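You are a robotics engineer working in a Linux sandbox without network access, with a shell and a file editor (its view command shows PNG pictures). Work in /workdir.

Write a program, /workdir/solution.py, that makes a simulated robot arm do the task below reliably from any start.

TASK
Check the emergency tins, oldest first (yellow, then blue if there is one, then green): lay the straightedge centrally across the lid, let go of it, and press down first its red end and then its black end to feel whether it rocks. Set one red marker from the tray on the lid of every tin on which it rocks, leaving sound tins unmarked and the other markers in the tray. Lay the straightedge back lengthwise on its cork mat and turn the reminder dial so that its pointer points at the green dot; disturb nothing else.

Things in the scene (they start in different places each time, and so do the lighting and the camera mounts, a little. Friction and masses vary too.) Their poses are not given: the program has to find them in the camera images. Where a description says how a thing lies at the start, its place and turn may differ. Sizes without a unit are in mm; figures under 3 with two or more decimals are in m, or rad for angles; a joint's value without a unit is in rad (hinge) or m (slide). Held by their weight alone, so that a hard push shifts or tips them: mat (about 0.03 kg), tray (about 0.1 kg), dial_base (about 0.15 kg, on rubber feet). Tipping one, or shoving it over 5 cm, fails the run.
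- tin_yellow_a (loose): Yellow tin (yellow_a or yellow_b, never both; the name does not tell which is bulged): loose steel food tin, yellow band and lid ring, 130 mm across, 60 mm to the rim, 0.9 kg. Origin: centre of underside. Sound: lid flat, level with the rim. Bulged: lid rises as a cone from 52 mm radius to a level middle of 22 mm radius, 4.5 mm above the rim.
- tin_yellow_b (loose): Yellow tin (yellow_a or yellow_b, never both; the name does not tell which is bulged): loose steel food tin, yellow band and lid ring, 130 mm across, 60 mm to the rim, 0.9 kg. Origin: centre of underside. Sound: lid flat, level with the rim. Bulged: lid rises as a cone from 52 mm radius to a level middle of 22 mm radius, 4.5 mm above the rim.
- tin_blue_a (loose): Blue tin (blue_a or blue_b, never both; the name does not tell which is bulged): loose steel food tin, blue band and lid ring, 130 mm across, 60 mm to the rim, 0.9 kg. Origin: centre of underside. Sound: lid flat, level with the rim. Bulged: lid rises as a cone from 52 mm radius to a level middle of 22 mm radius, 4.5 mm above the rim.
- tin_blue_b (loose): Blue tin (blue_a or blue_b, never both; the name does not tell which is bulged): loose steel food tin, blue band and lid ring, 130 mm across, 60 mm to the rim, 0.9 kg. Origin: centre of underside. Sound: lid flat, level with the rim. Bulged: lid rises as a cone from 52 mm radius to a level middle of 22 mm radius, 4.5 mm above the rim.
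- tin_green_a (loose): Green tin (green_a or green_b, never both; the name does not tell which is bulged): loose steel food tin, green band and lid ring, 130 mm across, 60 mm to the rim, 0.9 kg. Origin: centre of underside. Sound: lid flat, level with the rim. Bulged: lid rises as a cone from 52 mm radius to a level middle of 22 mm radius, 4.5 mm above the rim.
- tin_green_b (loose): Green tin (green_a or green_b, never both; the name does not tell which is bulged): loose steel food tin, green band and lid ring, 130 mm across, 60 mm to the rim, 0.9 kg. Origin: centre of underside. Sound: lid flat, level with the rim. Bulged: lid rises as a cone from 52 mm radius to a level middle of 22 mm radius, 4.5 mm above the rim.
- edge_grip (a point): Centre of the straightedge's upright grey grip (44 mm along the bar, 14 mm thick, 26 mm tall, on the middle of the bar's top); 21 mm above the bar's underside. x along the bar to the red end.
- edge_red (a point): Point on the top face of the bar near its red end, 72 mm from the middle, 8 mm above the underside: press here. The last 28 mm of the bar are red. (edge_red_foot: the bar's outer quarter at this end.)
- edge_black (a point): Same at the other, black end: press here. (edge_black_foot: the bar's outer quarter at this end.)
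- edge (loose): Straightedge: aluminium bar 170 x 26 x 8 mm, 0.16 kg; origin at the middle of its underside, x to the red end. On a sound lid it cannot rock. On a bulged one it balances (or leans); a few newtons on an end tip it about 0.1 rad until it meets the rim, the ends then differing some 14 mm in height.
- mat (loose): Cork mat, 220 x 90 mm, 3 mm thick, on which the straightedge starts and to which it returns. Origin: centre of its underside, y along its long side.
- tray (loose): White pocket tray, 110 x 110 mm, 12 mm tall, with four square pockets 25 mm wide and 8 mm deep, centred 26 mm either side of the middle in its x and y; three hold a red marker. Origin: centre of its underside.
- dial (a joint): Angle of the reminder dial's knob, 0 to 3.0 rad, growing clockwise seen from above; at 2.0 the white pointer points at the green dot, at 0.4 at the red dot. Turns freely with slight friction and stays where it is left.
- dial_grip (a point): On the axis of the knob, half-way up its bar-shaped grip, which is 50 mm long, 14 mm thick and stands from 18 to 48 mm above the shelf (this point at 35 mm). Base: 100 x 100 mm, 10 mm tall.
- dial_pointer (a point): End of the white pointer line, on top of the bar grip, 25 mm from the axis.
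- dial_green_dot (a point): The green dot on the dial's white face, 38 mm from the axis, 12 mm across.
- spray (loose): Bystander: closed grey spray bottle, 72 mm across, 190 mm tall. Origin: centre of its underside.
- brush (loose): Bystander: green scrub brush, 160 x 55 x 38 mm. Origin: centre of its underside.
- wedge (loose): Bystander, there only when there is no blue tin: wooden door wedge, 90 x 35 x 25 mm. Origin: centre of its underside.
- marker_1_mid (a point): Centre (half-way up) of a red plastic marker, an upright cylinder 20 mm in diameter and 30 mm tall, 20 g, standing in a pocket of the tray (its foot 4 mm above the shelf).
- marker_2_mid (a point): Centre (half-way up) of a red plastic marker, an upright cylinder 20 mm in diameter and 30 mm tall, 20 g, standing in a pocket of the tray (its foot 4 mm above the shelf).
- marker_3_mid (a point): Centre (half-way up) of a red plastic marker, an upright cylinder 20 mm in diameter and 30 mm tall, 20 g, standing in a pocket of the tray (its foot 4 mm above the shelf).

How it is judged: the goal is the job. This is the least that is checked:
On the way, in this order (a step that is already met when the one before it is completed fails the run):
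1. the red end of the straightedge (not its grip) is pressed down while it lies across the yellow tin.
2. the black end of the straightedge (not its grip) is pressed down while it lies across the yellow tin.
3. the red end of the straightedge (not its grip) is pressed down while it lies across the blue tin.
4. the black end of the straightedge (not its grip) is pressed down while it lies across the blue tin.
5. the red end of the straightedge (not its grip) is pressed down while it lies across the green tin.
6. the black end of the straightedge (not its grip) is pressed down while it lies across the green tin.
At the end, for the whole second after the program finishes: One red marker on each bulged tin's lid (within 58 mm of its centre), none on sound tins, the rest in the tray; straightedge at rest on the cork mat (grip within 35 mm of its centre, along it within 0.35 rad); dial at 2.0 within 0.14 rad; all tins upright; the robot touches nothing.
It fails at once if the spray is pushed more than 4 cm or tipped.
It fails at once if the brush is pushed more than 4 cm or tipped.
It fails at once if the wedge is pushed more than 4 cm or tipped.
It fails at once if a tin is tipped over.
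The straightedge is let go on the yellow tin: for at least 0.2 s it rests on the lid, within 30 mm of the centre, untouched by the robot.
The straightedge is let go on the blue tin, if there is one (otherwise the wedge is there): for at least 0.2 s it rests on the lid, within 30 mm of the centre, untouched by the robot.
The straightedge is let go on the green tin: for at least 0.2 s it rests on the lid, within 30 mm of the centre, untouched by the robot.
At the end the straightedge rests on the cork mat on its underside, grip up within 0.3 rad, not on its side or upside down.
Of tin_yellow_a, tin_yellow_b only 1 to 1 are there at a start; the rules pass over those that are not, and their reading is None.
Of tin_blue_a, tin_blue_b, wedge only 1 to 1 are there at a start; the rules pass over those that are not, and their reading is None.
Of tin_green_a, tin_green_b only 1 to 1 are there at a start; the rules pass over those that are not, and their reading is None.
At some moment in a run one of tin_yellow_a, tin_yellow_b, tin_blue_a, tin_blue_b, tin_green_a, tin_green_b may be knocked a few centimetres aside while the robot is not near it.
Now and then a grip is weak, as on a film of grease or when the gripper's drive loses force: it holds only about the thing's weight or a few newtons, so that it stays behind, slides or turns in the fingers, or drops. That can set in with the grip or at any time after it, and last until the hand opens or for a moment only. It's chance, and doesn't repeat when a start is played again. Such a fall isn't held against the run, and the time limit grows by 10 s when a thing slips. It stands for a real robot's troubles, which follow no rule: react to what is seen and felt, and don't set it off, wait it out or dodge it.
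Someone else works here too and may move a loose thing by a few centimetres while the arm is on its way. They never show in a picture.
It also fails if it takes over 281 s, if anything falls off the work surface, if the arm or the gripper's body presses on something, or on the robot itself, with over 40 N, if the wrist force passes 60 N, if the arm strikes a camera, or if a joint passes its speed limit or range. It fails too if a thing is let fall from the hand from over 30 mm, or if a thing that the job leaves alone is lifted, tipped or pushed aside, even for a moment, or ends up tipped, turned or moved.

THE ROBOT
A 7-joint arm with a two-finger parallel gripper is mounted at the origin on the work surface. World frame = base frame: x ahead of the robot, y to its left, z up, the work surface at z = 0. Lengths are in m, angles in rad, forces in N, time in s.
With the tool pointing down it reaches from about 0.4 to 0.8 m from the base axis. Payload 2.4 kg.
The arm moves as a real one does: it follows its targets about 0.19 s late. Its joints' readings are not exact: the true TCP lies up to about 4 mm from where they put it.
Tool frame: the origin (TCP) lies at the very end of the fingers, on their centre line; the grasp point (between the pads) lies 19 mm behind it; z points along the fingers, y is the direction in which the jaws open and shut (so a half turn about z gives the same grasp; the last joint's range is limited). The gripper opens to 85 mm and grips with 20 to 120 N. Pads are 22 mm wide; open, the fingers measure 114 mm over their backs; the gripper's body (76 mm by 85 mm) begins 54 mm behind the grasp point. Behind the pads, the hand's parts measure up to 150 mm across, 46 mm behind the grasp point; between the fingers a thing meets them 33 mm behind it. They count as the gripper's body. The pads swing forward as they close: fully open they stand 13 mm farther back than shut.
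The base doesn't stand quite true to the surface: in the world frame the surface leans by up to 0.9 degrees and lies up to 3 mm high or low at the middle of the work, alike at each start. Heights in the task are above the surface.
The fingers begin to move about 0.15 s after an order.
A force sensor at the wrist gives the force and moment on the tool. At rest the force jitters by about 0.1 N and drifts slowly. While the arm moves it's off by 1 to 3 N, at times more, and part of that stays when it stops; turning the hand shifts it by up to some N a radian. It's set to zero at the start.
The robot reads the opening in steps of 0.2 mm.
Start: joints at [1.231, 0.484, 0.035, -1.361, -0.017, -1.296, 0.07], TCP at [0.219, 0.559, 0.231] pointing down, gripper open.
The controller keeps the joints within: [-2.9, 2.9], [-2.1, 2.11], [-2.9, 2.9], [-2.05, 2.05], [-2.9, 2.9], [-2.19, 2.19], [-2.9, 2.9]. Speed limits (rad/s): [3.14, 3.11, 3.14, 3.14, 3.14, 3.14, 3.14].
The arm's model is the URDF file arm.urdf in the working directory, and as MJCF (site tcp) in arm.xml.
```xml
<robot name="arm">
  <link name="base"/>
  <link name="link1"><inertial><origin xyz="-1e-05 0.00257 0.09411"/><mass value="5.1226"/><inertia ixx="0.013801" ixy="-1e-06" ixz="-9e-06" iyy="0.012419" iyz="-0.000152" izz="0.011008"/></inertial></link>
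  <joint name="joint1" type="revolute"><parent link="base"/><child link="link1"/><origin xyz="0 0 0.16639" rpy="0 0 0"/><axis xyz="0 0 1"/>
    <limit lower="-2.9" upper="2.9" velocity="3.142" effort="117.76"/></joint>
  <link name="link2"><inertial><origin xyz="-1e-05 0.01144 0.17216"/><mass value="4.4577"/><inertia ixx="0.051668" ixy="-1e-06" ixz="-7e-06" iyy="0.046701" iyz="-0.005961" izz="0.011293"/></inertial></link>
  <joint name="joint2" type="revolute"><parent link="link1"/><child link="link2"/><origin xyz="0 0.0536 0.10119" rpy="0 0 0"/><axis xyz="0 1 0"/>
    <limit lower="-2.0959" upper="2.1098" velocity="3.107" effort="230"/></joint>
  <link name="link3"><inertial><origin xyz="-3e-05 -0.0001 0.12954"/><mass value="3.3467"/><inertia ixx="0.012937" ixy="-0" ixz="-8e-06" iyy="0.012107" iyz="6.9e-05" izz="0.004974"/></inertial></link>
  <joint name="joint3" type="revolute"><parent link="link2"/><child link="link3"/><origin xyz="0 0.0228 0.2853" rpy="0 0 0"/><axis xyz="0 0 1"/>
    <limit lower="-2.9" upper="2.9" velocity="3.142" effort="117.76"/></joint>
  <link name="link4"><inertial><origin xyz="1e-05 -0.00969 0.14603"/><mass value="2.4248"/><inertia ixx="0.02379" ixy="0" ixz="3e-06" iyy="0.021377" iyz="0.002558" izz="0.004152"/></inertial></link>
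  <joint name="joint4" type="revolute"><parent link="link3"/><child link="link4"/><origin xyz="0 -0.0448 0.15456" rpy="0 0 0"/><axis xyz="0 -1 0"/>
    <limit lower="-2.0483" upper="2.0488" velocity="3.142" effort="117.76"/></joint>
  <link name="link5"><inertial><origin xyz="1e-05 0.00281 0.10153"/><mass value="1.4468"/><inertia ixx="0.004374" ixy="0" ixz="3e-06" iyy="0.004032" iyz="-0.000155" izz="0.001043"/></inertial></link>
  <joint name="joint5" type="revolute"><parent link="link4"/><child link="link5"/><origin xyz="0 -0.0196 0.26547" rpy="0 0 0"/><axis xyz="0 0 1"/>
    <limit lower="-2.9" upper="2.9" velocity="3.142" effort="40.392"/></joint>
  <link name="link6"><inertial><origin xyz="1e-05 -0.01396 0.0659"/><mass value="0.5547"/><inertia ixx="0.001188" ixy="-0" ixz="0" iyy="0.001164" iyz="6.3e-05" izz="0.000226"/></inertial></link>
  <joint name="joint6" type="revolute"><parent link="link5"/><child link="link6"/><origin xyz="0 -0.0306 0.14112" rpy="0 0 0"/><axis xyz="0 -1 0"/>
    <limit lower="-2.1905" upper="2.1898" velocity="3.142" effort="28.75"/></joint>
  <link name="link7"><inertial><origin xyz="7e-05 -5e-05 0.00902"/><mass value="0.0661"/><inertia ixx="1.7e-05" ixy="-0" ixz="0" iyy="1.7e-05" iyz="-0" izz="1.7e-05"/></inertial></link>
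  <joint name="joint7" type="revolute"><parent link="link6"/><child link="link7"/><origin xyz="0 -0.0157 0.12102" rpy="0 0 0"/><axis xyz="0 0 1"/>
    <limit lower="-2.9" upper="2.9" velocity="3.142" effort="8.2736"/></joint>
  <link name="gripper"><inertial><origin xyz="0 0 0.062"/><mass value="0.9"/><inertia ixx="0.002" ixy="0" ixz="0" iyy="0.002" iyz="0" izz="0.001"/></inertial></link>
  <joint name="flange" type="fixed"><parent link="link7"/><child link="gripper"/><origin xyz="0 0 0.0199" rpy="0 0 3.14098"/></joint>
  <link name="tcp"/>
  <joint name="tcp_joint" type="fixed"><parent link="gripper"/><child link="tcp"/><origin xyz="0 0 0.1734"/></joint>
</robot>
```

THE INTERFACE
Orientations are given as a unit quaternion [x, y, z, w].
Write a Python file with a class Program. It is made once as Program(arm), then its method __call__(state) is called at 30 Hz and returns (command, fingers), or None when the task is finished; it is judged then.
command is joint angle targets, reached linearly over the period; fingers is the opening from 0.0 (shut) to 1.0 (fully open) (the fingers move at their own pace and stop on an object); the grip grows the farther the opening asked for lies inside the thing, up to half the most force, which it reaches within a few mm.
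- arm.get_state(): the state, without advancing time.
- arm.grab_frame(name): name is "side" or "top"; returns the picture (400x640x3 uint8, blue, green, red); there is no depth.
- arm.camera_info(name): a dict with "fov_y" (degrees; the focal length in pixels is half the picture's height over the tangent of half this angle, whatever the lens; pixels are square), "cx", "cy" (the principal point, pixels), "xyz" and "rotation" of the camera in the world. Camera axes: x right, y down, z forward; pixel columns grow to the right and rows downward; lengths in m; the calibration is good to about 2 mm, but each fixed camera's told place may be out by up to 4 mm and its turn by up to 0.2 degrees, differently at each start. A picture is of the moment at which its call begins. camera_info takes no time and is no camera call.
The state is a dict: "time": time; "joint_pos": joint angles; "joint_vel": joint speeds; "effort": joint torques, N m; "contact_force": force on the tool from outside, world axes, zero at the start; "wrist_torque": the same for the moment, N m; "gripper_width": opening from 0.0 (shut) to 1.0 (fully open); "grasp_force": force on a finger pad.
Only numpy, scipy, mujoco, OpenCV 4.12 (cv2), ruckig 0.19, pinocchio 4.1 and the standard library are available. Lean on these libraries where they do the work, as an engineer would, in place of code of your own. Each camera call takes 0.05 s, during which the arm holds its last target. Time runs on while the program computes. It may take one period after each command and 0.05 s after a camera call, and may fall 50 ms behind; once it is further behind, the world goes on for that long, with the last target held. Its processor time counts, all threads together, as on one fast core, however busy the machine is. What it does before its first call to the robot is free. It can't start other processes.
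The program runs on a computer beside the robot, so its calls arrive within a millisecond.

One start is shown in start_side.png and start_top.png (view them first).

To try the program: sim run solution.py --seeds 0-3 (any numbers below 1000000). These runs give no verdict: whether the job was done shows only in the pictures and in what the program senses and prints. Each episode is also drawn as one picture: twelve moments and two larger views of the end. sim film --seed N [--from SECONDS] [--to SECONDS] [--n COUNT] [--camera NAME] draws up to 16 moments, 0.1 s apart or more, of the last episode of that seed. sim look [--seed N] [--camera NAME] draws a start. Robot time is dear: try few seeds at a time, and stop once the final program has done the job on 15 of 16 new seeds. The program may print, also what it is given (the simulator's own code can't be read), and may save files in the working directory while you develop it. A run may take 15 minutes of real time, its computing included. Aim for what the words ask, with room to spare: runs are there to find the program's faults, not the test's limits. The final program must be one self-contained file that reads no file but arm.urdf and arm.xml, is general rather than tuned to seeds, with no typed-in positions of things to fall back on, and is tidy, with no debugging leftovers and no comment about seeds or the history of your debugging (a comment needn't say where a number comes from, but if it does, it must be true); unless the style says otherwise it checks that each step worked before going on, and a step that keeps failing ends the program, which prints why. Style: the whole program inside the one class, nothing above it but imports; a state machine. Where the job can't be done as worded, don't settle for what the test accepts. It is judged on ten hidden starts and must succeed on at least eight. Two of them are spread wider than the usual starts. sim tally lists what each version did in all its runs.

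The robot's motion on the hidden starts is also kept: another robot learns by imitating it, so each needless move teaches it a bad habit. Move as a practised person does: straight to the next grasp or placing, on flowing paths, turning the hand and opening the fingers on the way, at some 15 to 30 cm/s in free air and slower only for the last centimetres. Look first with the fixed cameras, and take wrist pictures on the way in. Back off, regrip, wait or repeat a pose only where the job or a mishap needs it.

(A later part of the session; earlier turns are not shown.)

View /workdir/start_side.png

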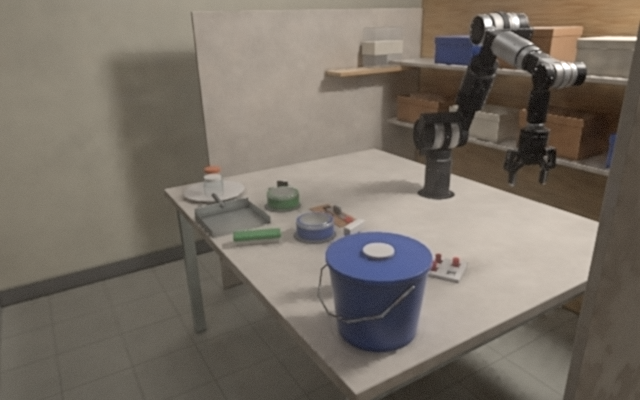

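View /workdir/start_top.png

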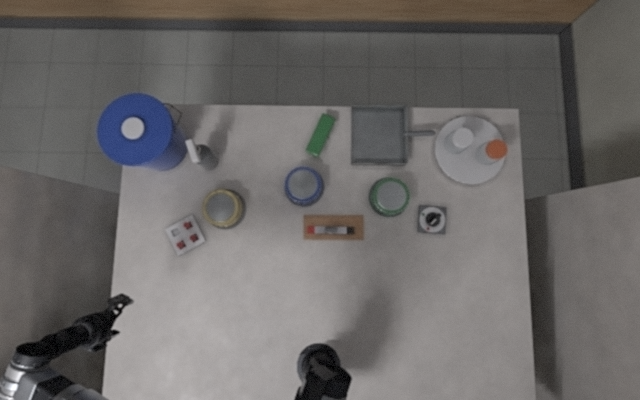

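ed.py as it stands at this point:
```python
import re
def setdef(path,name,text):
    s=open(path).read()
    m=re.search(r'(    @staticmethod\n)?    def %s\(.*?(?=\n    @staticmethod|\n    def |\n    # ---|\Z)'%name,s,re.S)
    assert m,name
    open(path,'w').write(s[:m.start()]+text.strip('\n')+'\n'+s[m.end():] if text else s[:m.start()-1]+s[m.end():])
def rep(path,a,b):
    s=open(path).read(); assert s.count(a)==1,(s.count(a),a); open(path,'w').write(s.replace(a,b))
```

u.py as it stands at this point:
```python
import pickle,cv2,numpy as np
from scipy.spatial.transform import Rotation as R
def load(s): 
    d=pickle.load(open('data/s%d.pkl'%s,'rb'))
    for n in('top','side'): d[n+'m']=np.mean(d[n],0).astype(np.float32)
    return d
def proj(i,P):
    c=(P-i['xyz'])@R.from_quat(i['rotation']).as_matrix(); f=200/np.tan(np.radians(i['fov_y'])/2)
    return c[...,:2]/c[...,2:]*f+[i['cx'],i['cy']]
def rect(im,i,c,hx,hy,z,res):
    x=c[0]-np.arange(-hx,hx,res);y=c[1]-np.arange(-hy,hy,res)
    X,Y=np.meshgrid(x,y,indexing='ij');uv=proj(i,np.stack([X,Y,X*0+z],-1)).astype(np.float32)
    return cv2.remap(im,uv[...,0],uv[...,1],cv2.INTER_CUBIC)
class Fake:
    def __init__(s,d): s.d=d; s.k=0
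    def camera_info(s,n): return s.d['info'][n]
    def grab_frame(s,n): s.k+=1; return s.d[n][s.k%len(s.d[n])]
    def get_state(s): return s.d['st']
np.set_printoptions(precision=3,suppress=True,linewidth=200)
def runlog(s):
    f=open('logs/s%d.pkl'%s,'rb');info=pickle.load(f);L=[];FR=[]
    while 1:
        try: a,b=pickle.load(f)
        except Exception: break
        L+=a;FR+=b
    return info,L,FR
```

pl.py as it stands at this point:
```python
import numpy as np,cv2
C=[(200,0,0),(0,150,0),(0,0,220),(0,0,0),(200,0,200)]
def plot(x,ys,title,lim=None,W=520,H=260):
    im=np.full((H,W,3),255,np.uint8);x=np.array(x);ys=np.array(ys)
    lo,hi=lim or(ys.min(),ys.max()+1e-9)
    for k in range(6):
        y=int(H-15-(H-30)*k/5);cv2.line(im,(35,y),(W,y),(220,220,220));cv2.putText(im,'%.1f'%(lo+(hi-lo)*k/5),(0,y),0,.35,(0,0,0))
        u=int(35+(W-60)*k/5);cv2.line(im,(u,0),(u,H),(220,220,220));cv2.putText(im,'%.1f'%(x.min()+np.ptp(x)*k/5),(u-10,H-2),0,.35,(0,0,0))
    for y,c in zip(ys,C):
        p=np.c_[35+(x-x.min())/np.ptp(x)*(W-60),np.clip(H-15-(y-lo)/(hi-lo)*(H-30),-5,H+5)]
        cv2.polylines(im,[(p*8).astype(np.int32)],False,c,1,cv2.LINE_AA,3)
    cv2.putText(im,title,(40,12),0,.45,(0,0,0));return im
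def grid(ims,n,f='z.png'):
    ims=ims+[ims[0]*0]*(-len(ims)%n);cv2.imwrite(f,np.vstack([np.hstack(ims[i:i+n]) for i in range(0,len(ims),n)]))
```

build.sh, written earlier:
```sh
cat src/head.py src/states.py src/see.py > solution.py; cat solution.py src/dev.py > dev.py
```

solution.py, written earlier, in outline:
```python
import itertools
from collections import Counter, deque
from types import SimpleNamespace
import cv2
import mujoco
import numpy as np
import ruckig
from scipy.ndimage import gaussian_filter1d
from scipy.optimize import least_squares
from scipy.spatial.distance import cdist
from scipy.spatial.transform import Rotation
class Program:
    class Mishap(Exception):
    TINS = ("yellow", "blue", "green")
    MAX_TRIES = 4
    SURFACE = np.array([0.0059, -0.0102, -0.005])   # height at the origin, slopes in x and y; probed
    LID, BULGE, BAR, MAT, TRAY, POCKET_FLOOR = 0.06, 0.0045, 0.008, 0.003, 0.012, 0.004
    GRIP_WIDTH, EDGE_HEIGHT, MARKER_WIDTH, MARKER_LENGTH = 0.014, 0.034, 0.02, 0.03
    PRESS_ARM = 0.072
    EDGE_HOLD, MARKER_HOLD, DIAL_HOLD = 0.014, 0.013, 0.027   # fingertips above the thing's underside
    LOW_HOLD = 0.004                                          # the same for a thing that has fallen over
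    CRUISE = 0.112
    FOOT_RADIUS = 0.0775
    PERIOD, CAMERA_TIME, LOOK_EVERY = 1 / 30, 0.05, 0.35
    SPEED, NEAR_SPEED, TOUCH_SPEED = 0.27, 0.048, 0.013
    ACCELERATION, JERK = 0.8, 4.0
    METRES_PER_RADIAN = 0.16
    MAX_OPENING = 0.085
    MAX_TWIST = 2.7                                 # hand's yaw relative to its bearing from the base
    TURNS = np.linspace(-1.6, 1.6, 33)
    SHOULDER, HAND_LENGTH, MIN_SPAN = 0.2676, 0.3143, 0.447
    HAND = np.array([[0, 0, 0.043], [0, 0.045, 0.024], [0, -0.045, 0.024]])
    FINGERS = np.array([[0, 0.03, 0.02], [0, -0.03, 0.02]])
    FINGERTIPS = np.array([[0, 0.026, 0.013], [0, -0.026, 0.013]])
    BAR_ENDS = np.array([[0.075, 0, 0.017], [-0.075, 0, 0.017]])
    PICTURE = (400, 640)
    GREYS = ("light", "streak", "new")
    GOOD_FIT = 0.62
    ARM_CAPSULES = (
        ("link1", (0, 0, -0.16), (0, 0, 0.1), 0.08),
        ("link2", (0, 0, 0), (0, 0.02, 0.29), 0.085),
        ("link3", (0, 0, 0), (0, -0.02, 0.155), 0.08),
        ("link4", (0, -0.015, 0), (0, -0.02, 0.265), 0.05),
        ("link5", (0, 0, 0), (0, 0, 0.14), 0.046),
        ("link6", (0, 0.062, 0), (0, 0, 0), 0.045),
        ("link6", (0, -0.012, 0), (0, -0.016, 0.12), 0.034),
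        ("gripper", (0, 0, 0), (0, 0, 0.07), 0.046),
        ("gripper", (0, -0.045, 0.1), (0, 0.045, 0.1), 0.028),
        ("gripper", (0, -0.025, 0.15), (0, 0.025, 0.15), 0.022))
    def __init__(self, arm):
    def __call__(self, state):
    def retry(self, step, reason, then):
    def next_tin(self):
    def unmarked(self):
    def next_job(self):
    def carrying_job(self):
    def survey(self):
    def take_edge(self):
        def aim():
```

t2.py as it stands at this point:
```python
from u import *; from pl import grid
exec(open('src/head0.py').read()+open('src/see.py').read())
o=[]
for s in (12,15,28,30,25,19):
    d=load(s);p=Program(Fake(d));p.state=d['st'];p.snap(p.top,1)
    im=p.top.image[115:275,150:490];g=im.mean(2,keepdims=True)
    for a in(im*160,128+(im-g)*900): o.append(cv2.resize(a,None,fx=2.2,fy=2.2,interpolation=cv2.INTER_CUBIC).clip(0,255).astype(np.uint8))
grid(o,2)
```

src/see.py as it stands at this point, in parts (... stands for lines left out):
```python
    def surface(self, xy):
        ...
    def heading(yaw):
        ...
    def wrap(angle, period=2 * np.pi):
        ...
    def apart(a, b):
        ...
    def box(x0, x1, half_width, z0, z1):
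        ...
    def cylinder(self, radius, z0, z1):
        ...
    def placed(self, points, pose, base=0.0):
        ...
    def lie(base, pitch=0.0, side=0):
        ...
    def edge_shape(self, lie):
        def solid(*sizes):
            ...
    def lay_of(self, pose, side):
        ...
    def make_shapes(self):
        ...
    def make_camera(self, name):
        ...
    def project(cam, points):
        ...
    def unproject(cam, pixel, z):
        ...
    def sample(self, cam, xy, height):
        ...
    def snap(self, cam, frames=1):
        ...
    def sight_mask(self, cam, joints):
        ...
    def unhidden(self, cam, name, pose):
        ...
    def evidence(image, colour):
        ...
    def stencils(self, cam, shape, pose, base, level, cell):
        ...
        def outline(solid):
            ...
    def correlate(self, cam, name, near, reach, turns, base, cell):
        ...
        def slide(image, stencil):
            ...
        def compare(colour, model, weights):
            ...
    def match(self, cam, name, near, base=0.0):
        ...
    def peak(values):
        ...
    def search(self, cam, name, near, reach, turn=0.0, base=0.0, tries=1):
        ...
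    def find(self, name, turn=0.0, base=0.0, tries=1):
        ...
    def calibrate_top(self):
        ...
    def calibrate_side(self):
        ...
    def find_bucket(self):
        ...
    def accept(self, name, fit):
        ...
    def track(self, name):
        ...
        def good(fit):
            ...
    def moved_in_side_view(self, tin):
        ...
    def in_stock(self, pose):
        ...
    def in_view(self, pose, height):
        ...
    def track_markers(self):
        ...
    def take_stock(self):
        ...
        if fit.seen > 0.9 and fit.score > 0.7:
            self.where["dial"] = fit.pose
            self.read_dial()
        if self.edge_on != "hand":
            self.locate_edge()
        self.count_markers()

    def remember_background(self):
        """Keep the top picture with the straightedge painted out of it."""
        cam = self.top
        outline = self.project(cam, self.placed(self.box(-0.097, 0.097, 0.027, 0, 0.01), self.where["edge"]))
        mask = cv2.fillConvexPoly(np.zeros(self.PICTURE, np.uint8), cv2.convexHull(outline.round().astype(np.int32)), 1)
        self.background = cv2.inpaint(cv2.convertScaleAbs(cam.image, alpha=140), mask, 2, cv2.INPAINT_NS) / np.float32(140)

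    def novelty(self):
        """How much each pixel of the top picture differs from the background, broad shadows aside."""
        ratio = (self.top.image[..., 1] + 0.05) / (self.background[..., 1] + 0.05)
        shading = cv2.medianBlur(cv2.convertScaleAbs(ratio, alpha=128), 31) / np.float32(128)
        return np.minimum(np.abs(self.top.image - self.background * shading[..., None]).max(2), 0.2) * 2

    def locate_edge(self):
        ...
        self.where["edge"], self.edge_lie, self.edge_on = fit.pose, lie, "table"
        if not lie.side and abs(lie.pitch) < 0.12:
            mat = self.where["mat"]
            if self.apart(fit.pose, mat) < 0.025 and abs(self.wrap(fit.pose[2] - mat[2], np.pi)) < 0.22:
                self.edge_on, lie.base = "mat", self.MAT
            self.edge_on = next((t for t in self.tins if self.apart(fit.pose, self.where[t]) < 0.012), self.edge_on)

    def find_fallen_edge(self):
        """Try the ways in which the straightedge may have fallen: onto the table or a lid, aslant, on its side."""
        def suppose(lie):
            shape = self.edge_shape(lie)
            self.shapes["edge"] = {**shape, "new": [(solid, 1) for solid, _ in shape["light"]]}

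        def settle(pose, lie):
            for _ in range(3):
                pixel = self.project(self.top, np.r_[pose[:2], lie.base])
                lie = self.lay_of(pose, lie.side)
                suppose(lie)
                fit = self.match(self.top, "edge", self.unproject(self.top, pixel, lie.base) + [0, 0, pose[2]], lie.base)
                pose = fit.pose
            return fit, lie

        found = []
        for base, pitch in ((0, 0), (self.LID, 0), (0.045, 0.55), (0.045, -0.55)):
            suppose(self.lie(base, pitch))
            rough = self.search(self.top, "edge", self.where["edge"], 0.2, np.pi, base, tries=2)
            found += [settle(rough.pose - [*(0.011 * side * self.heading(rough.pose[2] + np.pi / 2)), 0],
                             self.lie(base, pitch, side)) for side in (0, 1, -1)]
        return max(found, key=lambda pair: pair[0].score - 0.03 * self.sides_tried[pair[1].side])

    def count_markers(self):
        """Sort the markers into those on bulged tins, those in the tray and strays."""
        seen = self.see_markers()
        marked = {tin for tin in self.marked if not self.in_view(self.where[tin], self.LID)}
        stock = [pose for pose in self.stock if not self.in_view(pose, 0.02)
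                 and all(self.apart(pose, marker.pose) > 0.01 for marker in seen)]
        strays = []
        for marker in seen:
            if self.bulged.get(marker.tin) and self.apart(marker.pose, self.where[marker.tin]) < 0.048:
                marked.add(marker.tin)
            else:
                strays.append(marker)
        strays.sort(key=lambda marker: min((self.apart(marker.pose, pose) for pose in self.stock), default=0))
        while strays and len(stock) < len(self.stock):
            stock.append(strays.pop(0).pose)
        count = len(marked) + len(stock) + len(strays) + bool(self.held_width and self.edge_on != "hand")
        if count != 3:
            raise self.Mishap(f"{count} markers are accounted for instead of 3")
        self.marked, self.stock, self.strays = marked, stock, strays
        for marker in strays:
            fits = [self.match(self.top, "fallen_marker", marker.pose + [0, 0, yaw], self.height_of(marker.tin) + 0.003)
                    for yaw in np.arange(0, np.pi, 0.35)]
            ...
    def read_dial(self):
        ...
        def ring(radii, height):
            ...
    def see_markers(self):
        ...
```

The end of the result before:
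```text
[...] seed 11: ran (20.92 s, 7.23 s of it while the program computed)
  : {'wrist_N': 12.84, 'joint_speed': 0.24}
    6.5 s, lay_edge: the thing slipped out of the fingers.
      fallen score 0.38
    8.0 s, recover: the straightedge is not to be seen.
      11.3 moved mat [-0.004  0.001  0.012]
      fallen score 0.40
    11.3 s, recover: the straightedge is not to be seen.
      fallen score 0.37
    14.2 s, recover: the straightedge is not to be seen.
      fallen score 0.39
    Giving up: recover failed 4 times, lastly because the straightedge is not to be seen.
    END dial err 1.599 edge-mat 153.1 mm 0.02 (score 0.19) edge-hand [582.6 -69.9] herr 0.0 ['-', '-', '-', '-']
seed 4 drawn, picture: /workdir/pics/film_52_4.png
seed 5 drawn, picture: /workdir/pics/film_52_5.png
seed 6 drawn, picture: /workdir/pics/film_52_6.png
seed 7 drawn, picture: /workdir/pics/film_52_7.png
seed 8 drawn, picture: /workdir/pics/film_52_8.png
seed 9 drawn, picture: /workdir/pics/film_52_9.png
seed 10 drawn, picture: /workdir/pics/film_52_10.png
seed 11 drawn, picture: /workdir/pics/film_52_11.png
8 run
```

```bash
cd /workdir; python - <<'E'
from ed import *
P='src/see.py'
rep(P,'''        found = []
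        for base, pitch''','''        self.top.colours["new"] = self.novelty()
        found = []
        for base, pitch''')
E
sh build.sh; cat > t5.py <<'E'
from u import *; from pl import grid; import glob,sys
from solution import Program
from multiprocessing import Pool
d=load(0)
def f(fn):
    p=Program(Fake(d));p.__dict__.update(pickle.load(open(fn,'rb')));p.top.colours={};p.edge_on='table'
    sc={}
    m=p.match;lo=p.lay_of;cur=[None]
    def lay(po,side): cur[0]=side;return lo(po,side)
    def mm(*a,**k):
        r=m(*a,**k)
        if cur[0] is not None: sc[cur[0]]=max(sc.get(cur[0],0),r.score);cur[0]=None
        return r
    p.match=mm;p.lay_of=lay
    fit,lie=p.find_fallen_edge()
    c=p.project(p.top,np.r_[fit.pose[:2],lie.base]).astype(int)-[36,24];k=4.4
    cr=lambda a:cv2.resize(a[c[1]:c[1]+48,c[0]:c[0]+72],None,fx=k,fy=k,interpolation=cv2.INTER_CUBIC).clip(0,255).astype(np.uint8)
    im=cr(p.top.image*170);n=cr(np.dstack([p.top.colours['new']*500]*3))
    for so,_ in p.edge_shape(lie)['light']:
        cv2.polylines(n,[cv2.convexHull((((p.project(p.top,p.placed(so,fit.pose,lie.base))-c+.5)*k-.5)*8).astype(np.int32))],True,(0,0,255),1,cv2.LINE_AA,3)
    cv2.putText(im,'s%d p%.2f b%.0f | %.2f %.2f %.2f'%(lie.side,lie.pitch,lie.base*1e3,sc[-1],sc[0],sc[1]),(3,14),0,.45,(0,255,255))
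    return np.vstack([im,n]),fit.pose
R_=Pool(4).map(f,sorted(glob.glob('keep/e*.pkl'))[int(sys.argv[1]):]);o=[];last=None
for im,po in R_:
    if last is None or np.hypot(*(po-last)[:2])>.003: o.append(im)
    last=po
print(len(R_),len(o));grid(o,5)
E
python t5.py 0
```

View /workdir/z.png

```text
33 33
```

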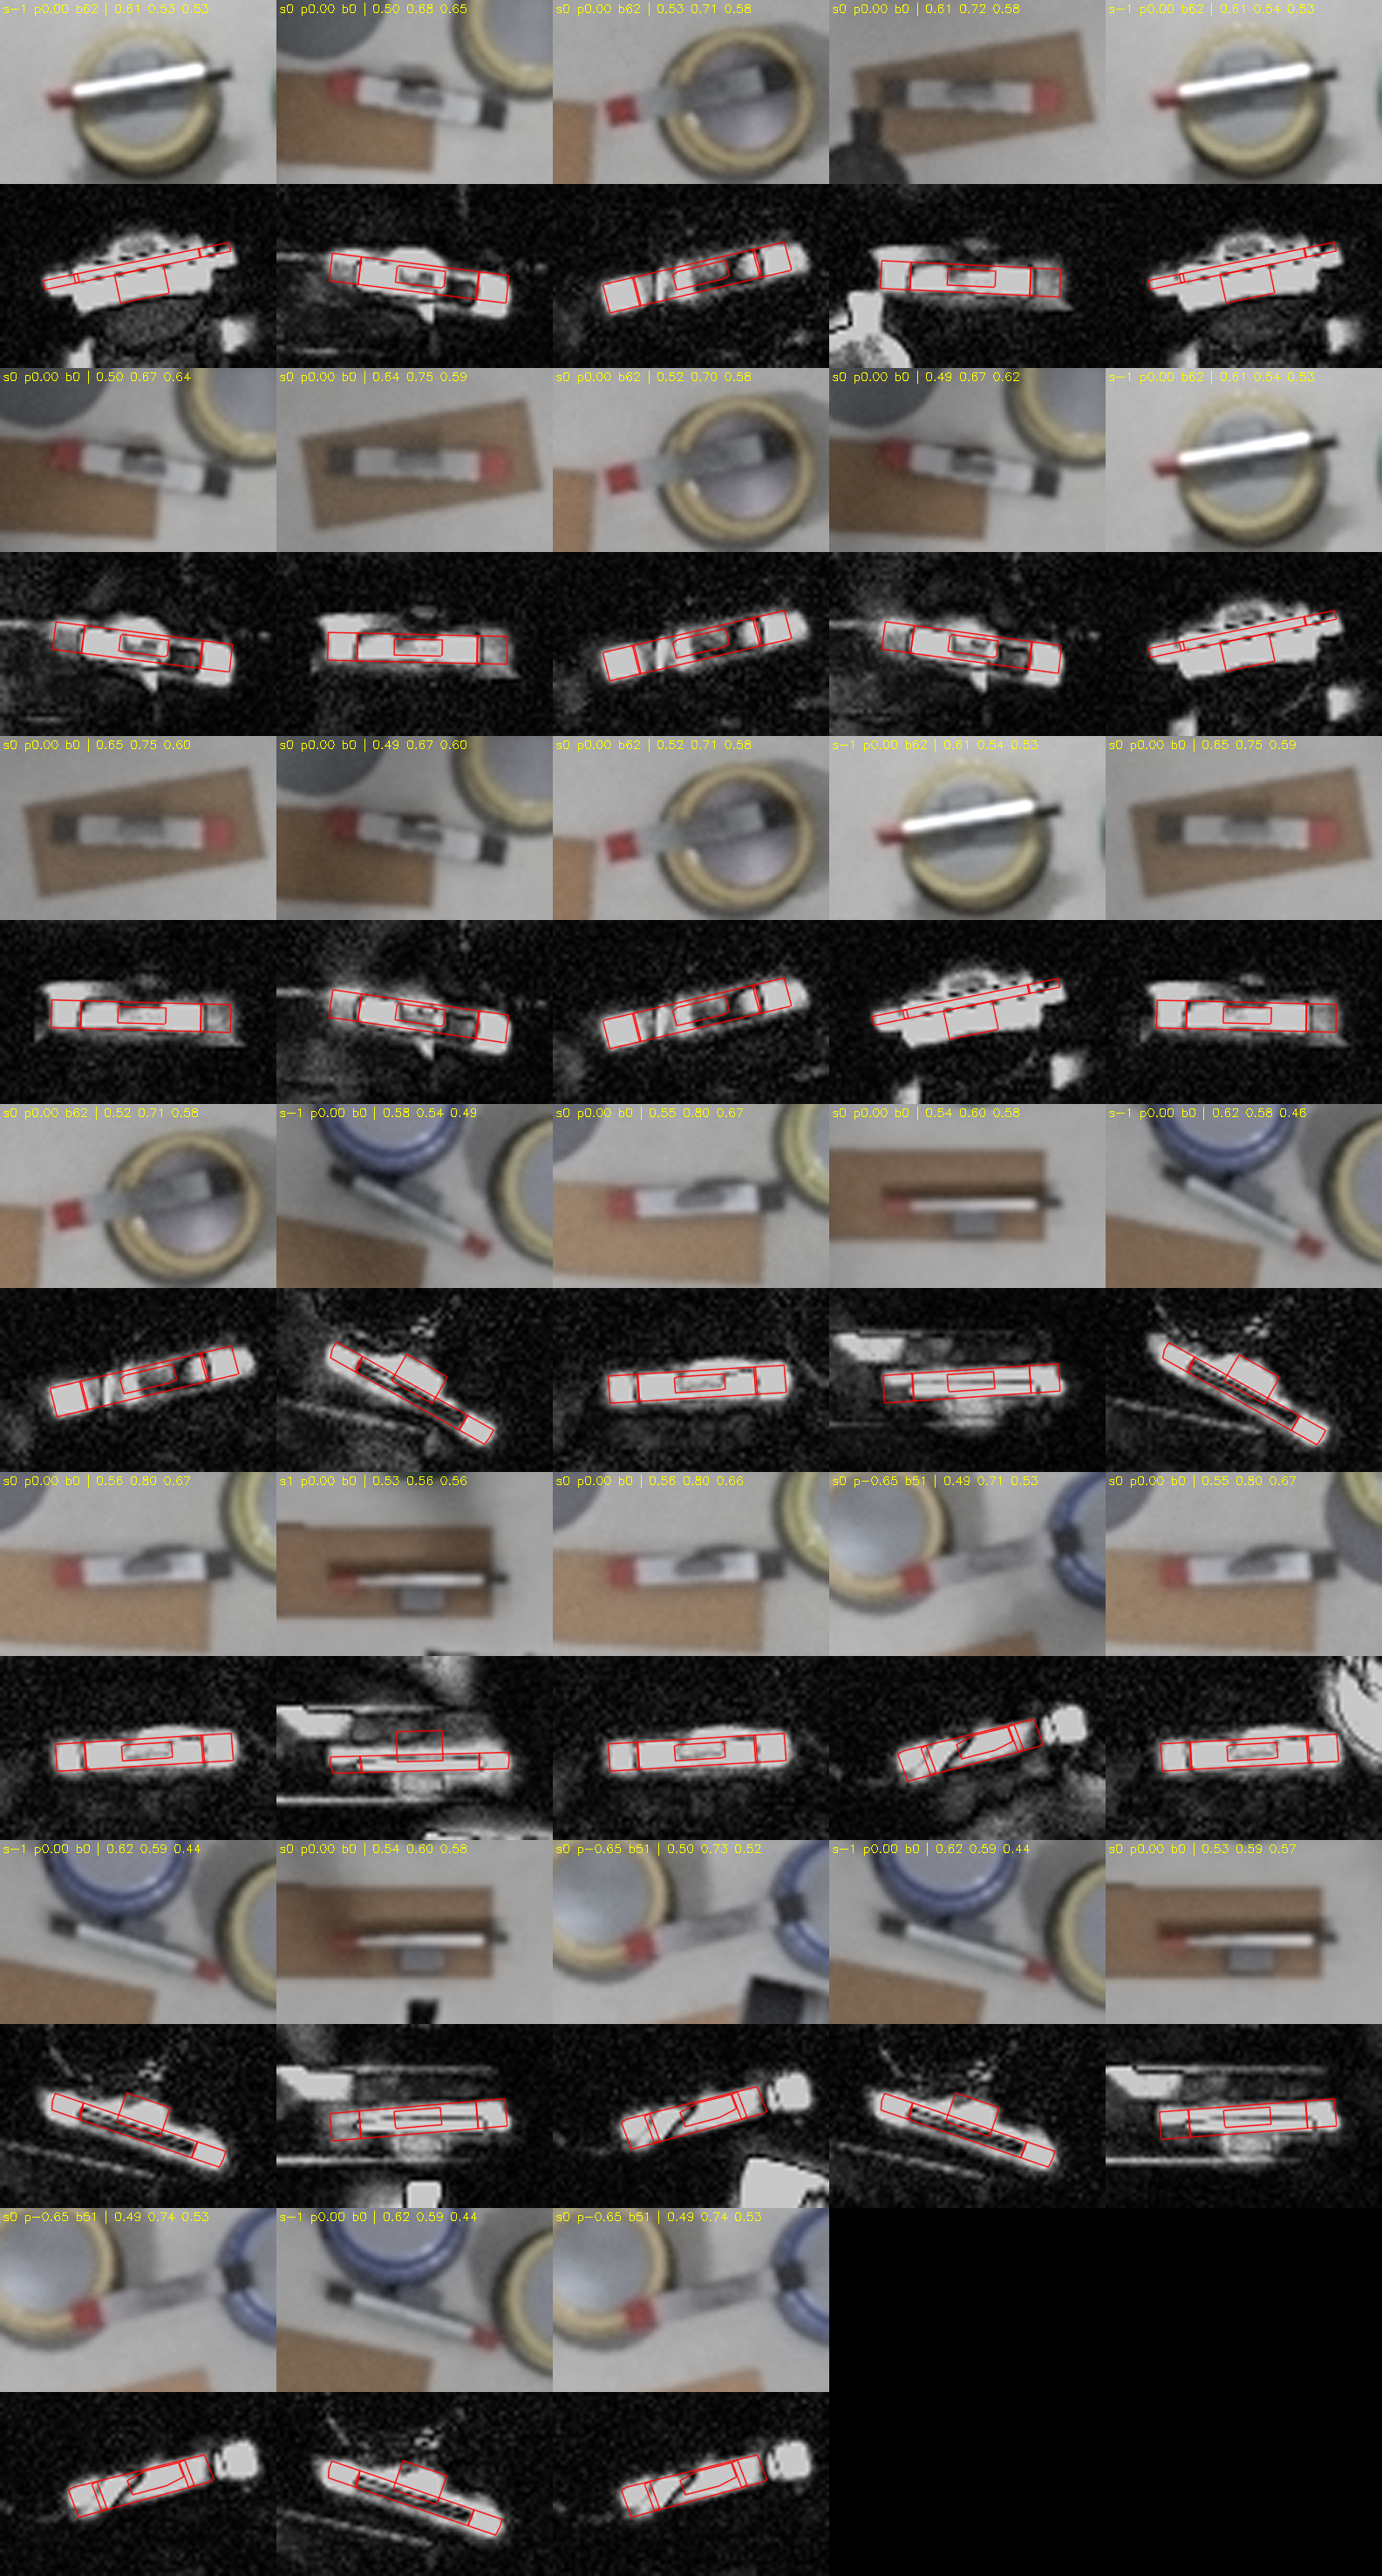

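```bash
cd /workdir; python - <<'E'
from ed import *
P='src/see.py'
setdef(P,'remember_background','''
    def remember_background(self):
        """Keep the top picture with the straightedge painted out of it in the colour of the mat."""
        outline = self.project(self.top, self.placed(self.box(-0.104, 0.104, 0.039, 0, self.MAT), self.where["mat"]))
        mat = cv2.fillConvexPoly(np.zeros(self.PICTURE, np.uint8), cv2.convexHull(outline.round().astype(np.int32)), 1) > 0
        self.background = self.top.image.copy()
        self.background[mat] = np.median(self.background[mat], 0)
''')
setdef(P,'find_fallen_edge','''
    def find_fallen_edge(self):
        """Try the ways in which the straightedge may have fallen: onto the table or a lid, aslant, on its side."""
        def suppose(lie):
            shape = self.edge_shape(lie)
            parts = shape["light"][:3] if lie.side else shape["light"]
            surroundings = (self.box(-0.1, 0.1, 0.02, 0, 0), 0.01)
            self.shapes["edge"] = {"red": shape["red"], "light": parts,
                                   "new": [surroundings] + [(solid, 1) for solid, _ in parts]}

        def settle(pose, lie):
            for _ in range(3):
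                pixel = self.project(self.top, np.r_[pose[:2], lie.base])
                lie = self.lay_of(pose, lie.side)
                suppose(lie)
                fit = self.match(self.top, "edge", self.unproject(self.top, pixel, lie.base) + [0, 0, pose[2]], lie.base)
                pose = fit.pose
            return fit, lie

        def grip_shows(pose, lie):
            """How much the place of a fallen-over grip stands out from the strips on either side of it."""
            along, across = np.meshgrid(np.linspace(-0.05, 0.05, 21), lie.side * np.linspace(-0.012, 0.0, 4))
            xy = pose[:2] + along[..., None] * self.heading(pose[2]) + across[..., None] * self.heading(pose[2] + np.pi / 2)
            pixels = self.project(self.top, np.dstack([xy, lie.base + 0.016 - along * np.sin(lie.pitch)]))
            strip = cv2.remap(self.top.image - self.background, pixels, None, cv2.INTER_LINEAR).mean(0)
            return min(np.linalg.norm(strip[7:14].mean(0) - flank.mean(0)) for flank in (strip[:4], strip[-4:]))

        self.top.colours["new"] = self.novelty()
        found = []
        for base, pitch in ((0, 0), (self.LID, 0), (0.045, 0.55), (0.045, -0.55)):
            suppose(self.lie(base, pitch))
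            rough = self.search(self.top, "edge", self.where["edge"], 0.2, np.pi, base, tries=2).pose
            left = np.r_[0.012 * self.heading(rough[2] + np.pi / 2), 0]
            upright, *fallen = (settle(rough - side * left, self.lie(base, pitch, side)) for side in (0, 1, -1))
            fallen.sort(key=lambda pair: grip_shows(pair[0].pose, pair[1]))
            best = max(fit.score for fit, _ in fallen)
            fallen[0][0].score, fallen[1][0].score = best - 0.02, best + 0.02
            found += [upright, *fallen]
        return max(found, key=lambda pair: pair[0].score - 0.03 * self.sides_tried[pair[1].side])
''')
rep('t5.py',"    sc={}","    im0=p.top.image;p.top.image=p.background;p.remember_background();p.top.image=im0;sc={}")
rep('t5.py',"""o=[];last=None
for im,po in R_:
    if last is None or np.hypot(*(po-last)[:2])>.003: o.append(im)
    last=po""","""o=[];last=[]
for im,po in R_:
    if all(np.hypot(*(po-l)[:2])>.003 for l in last): o.append(im)
    last.append(po)""")
E
sh build.sh; python t5.py 0
```

View /workdir/z.png

```text
33 9
```

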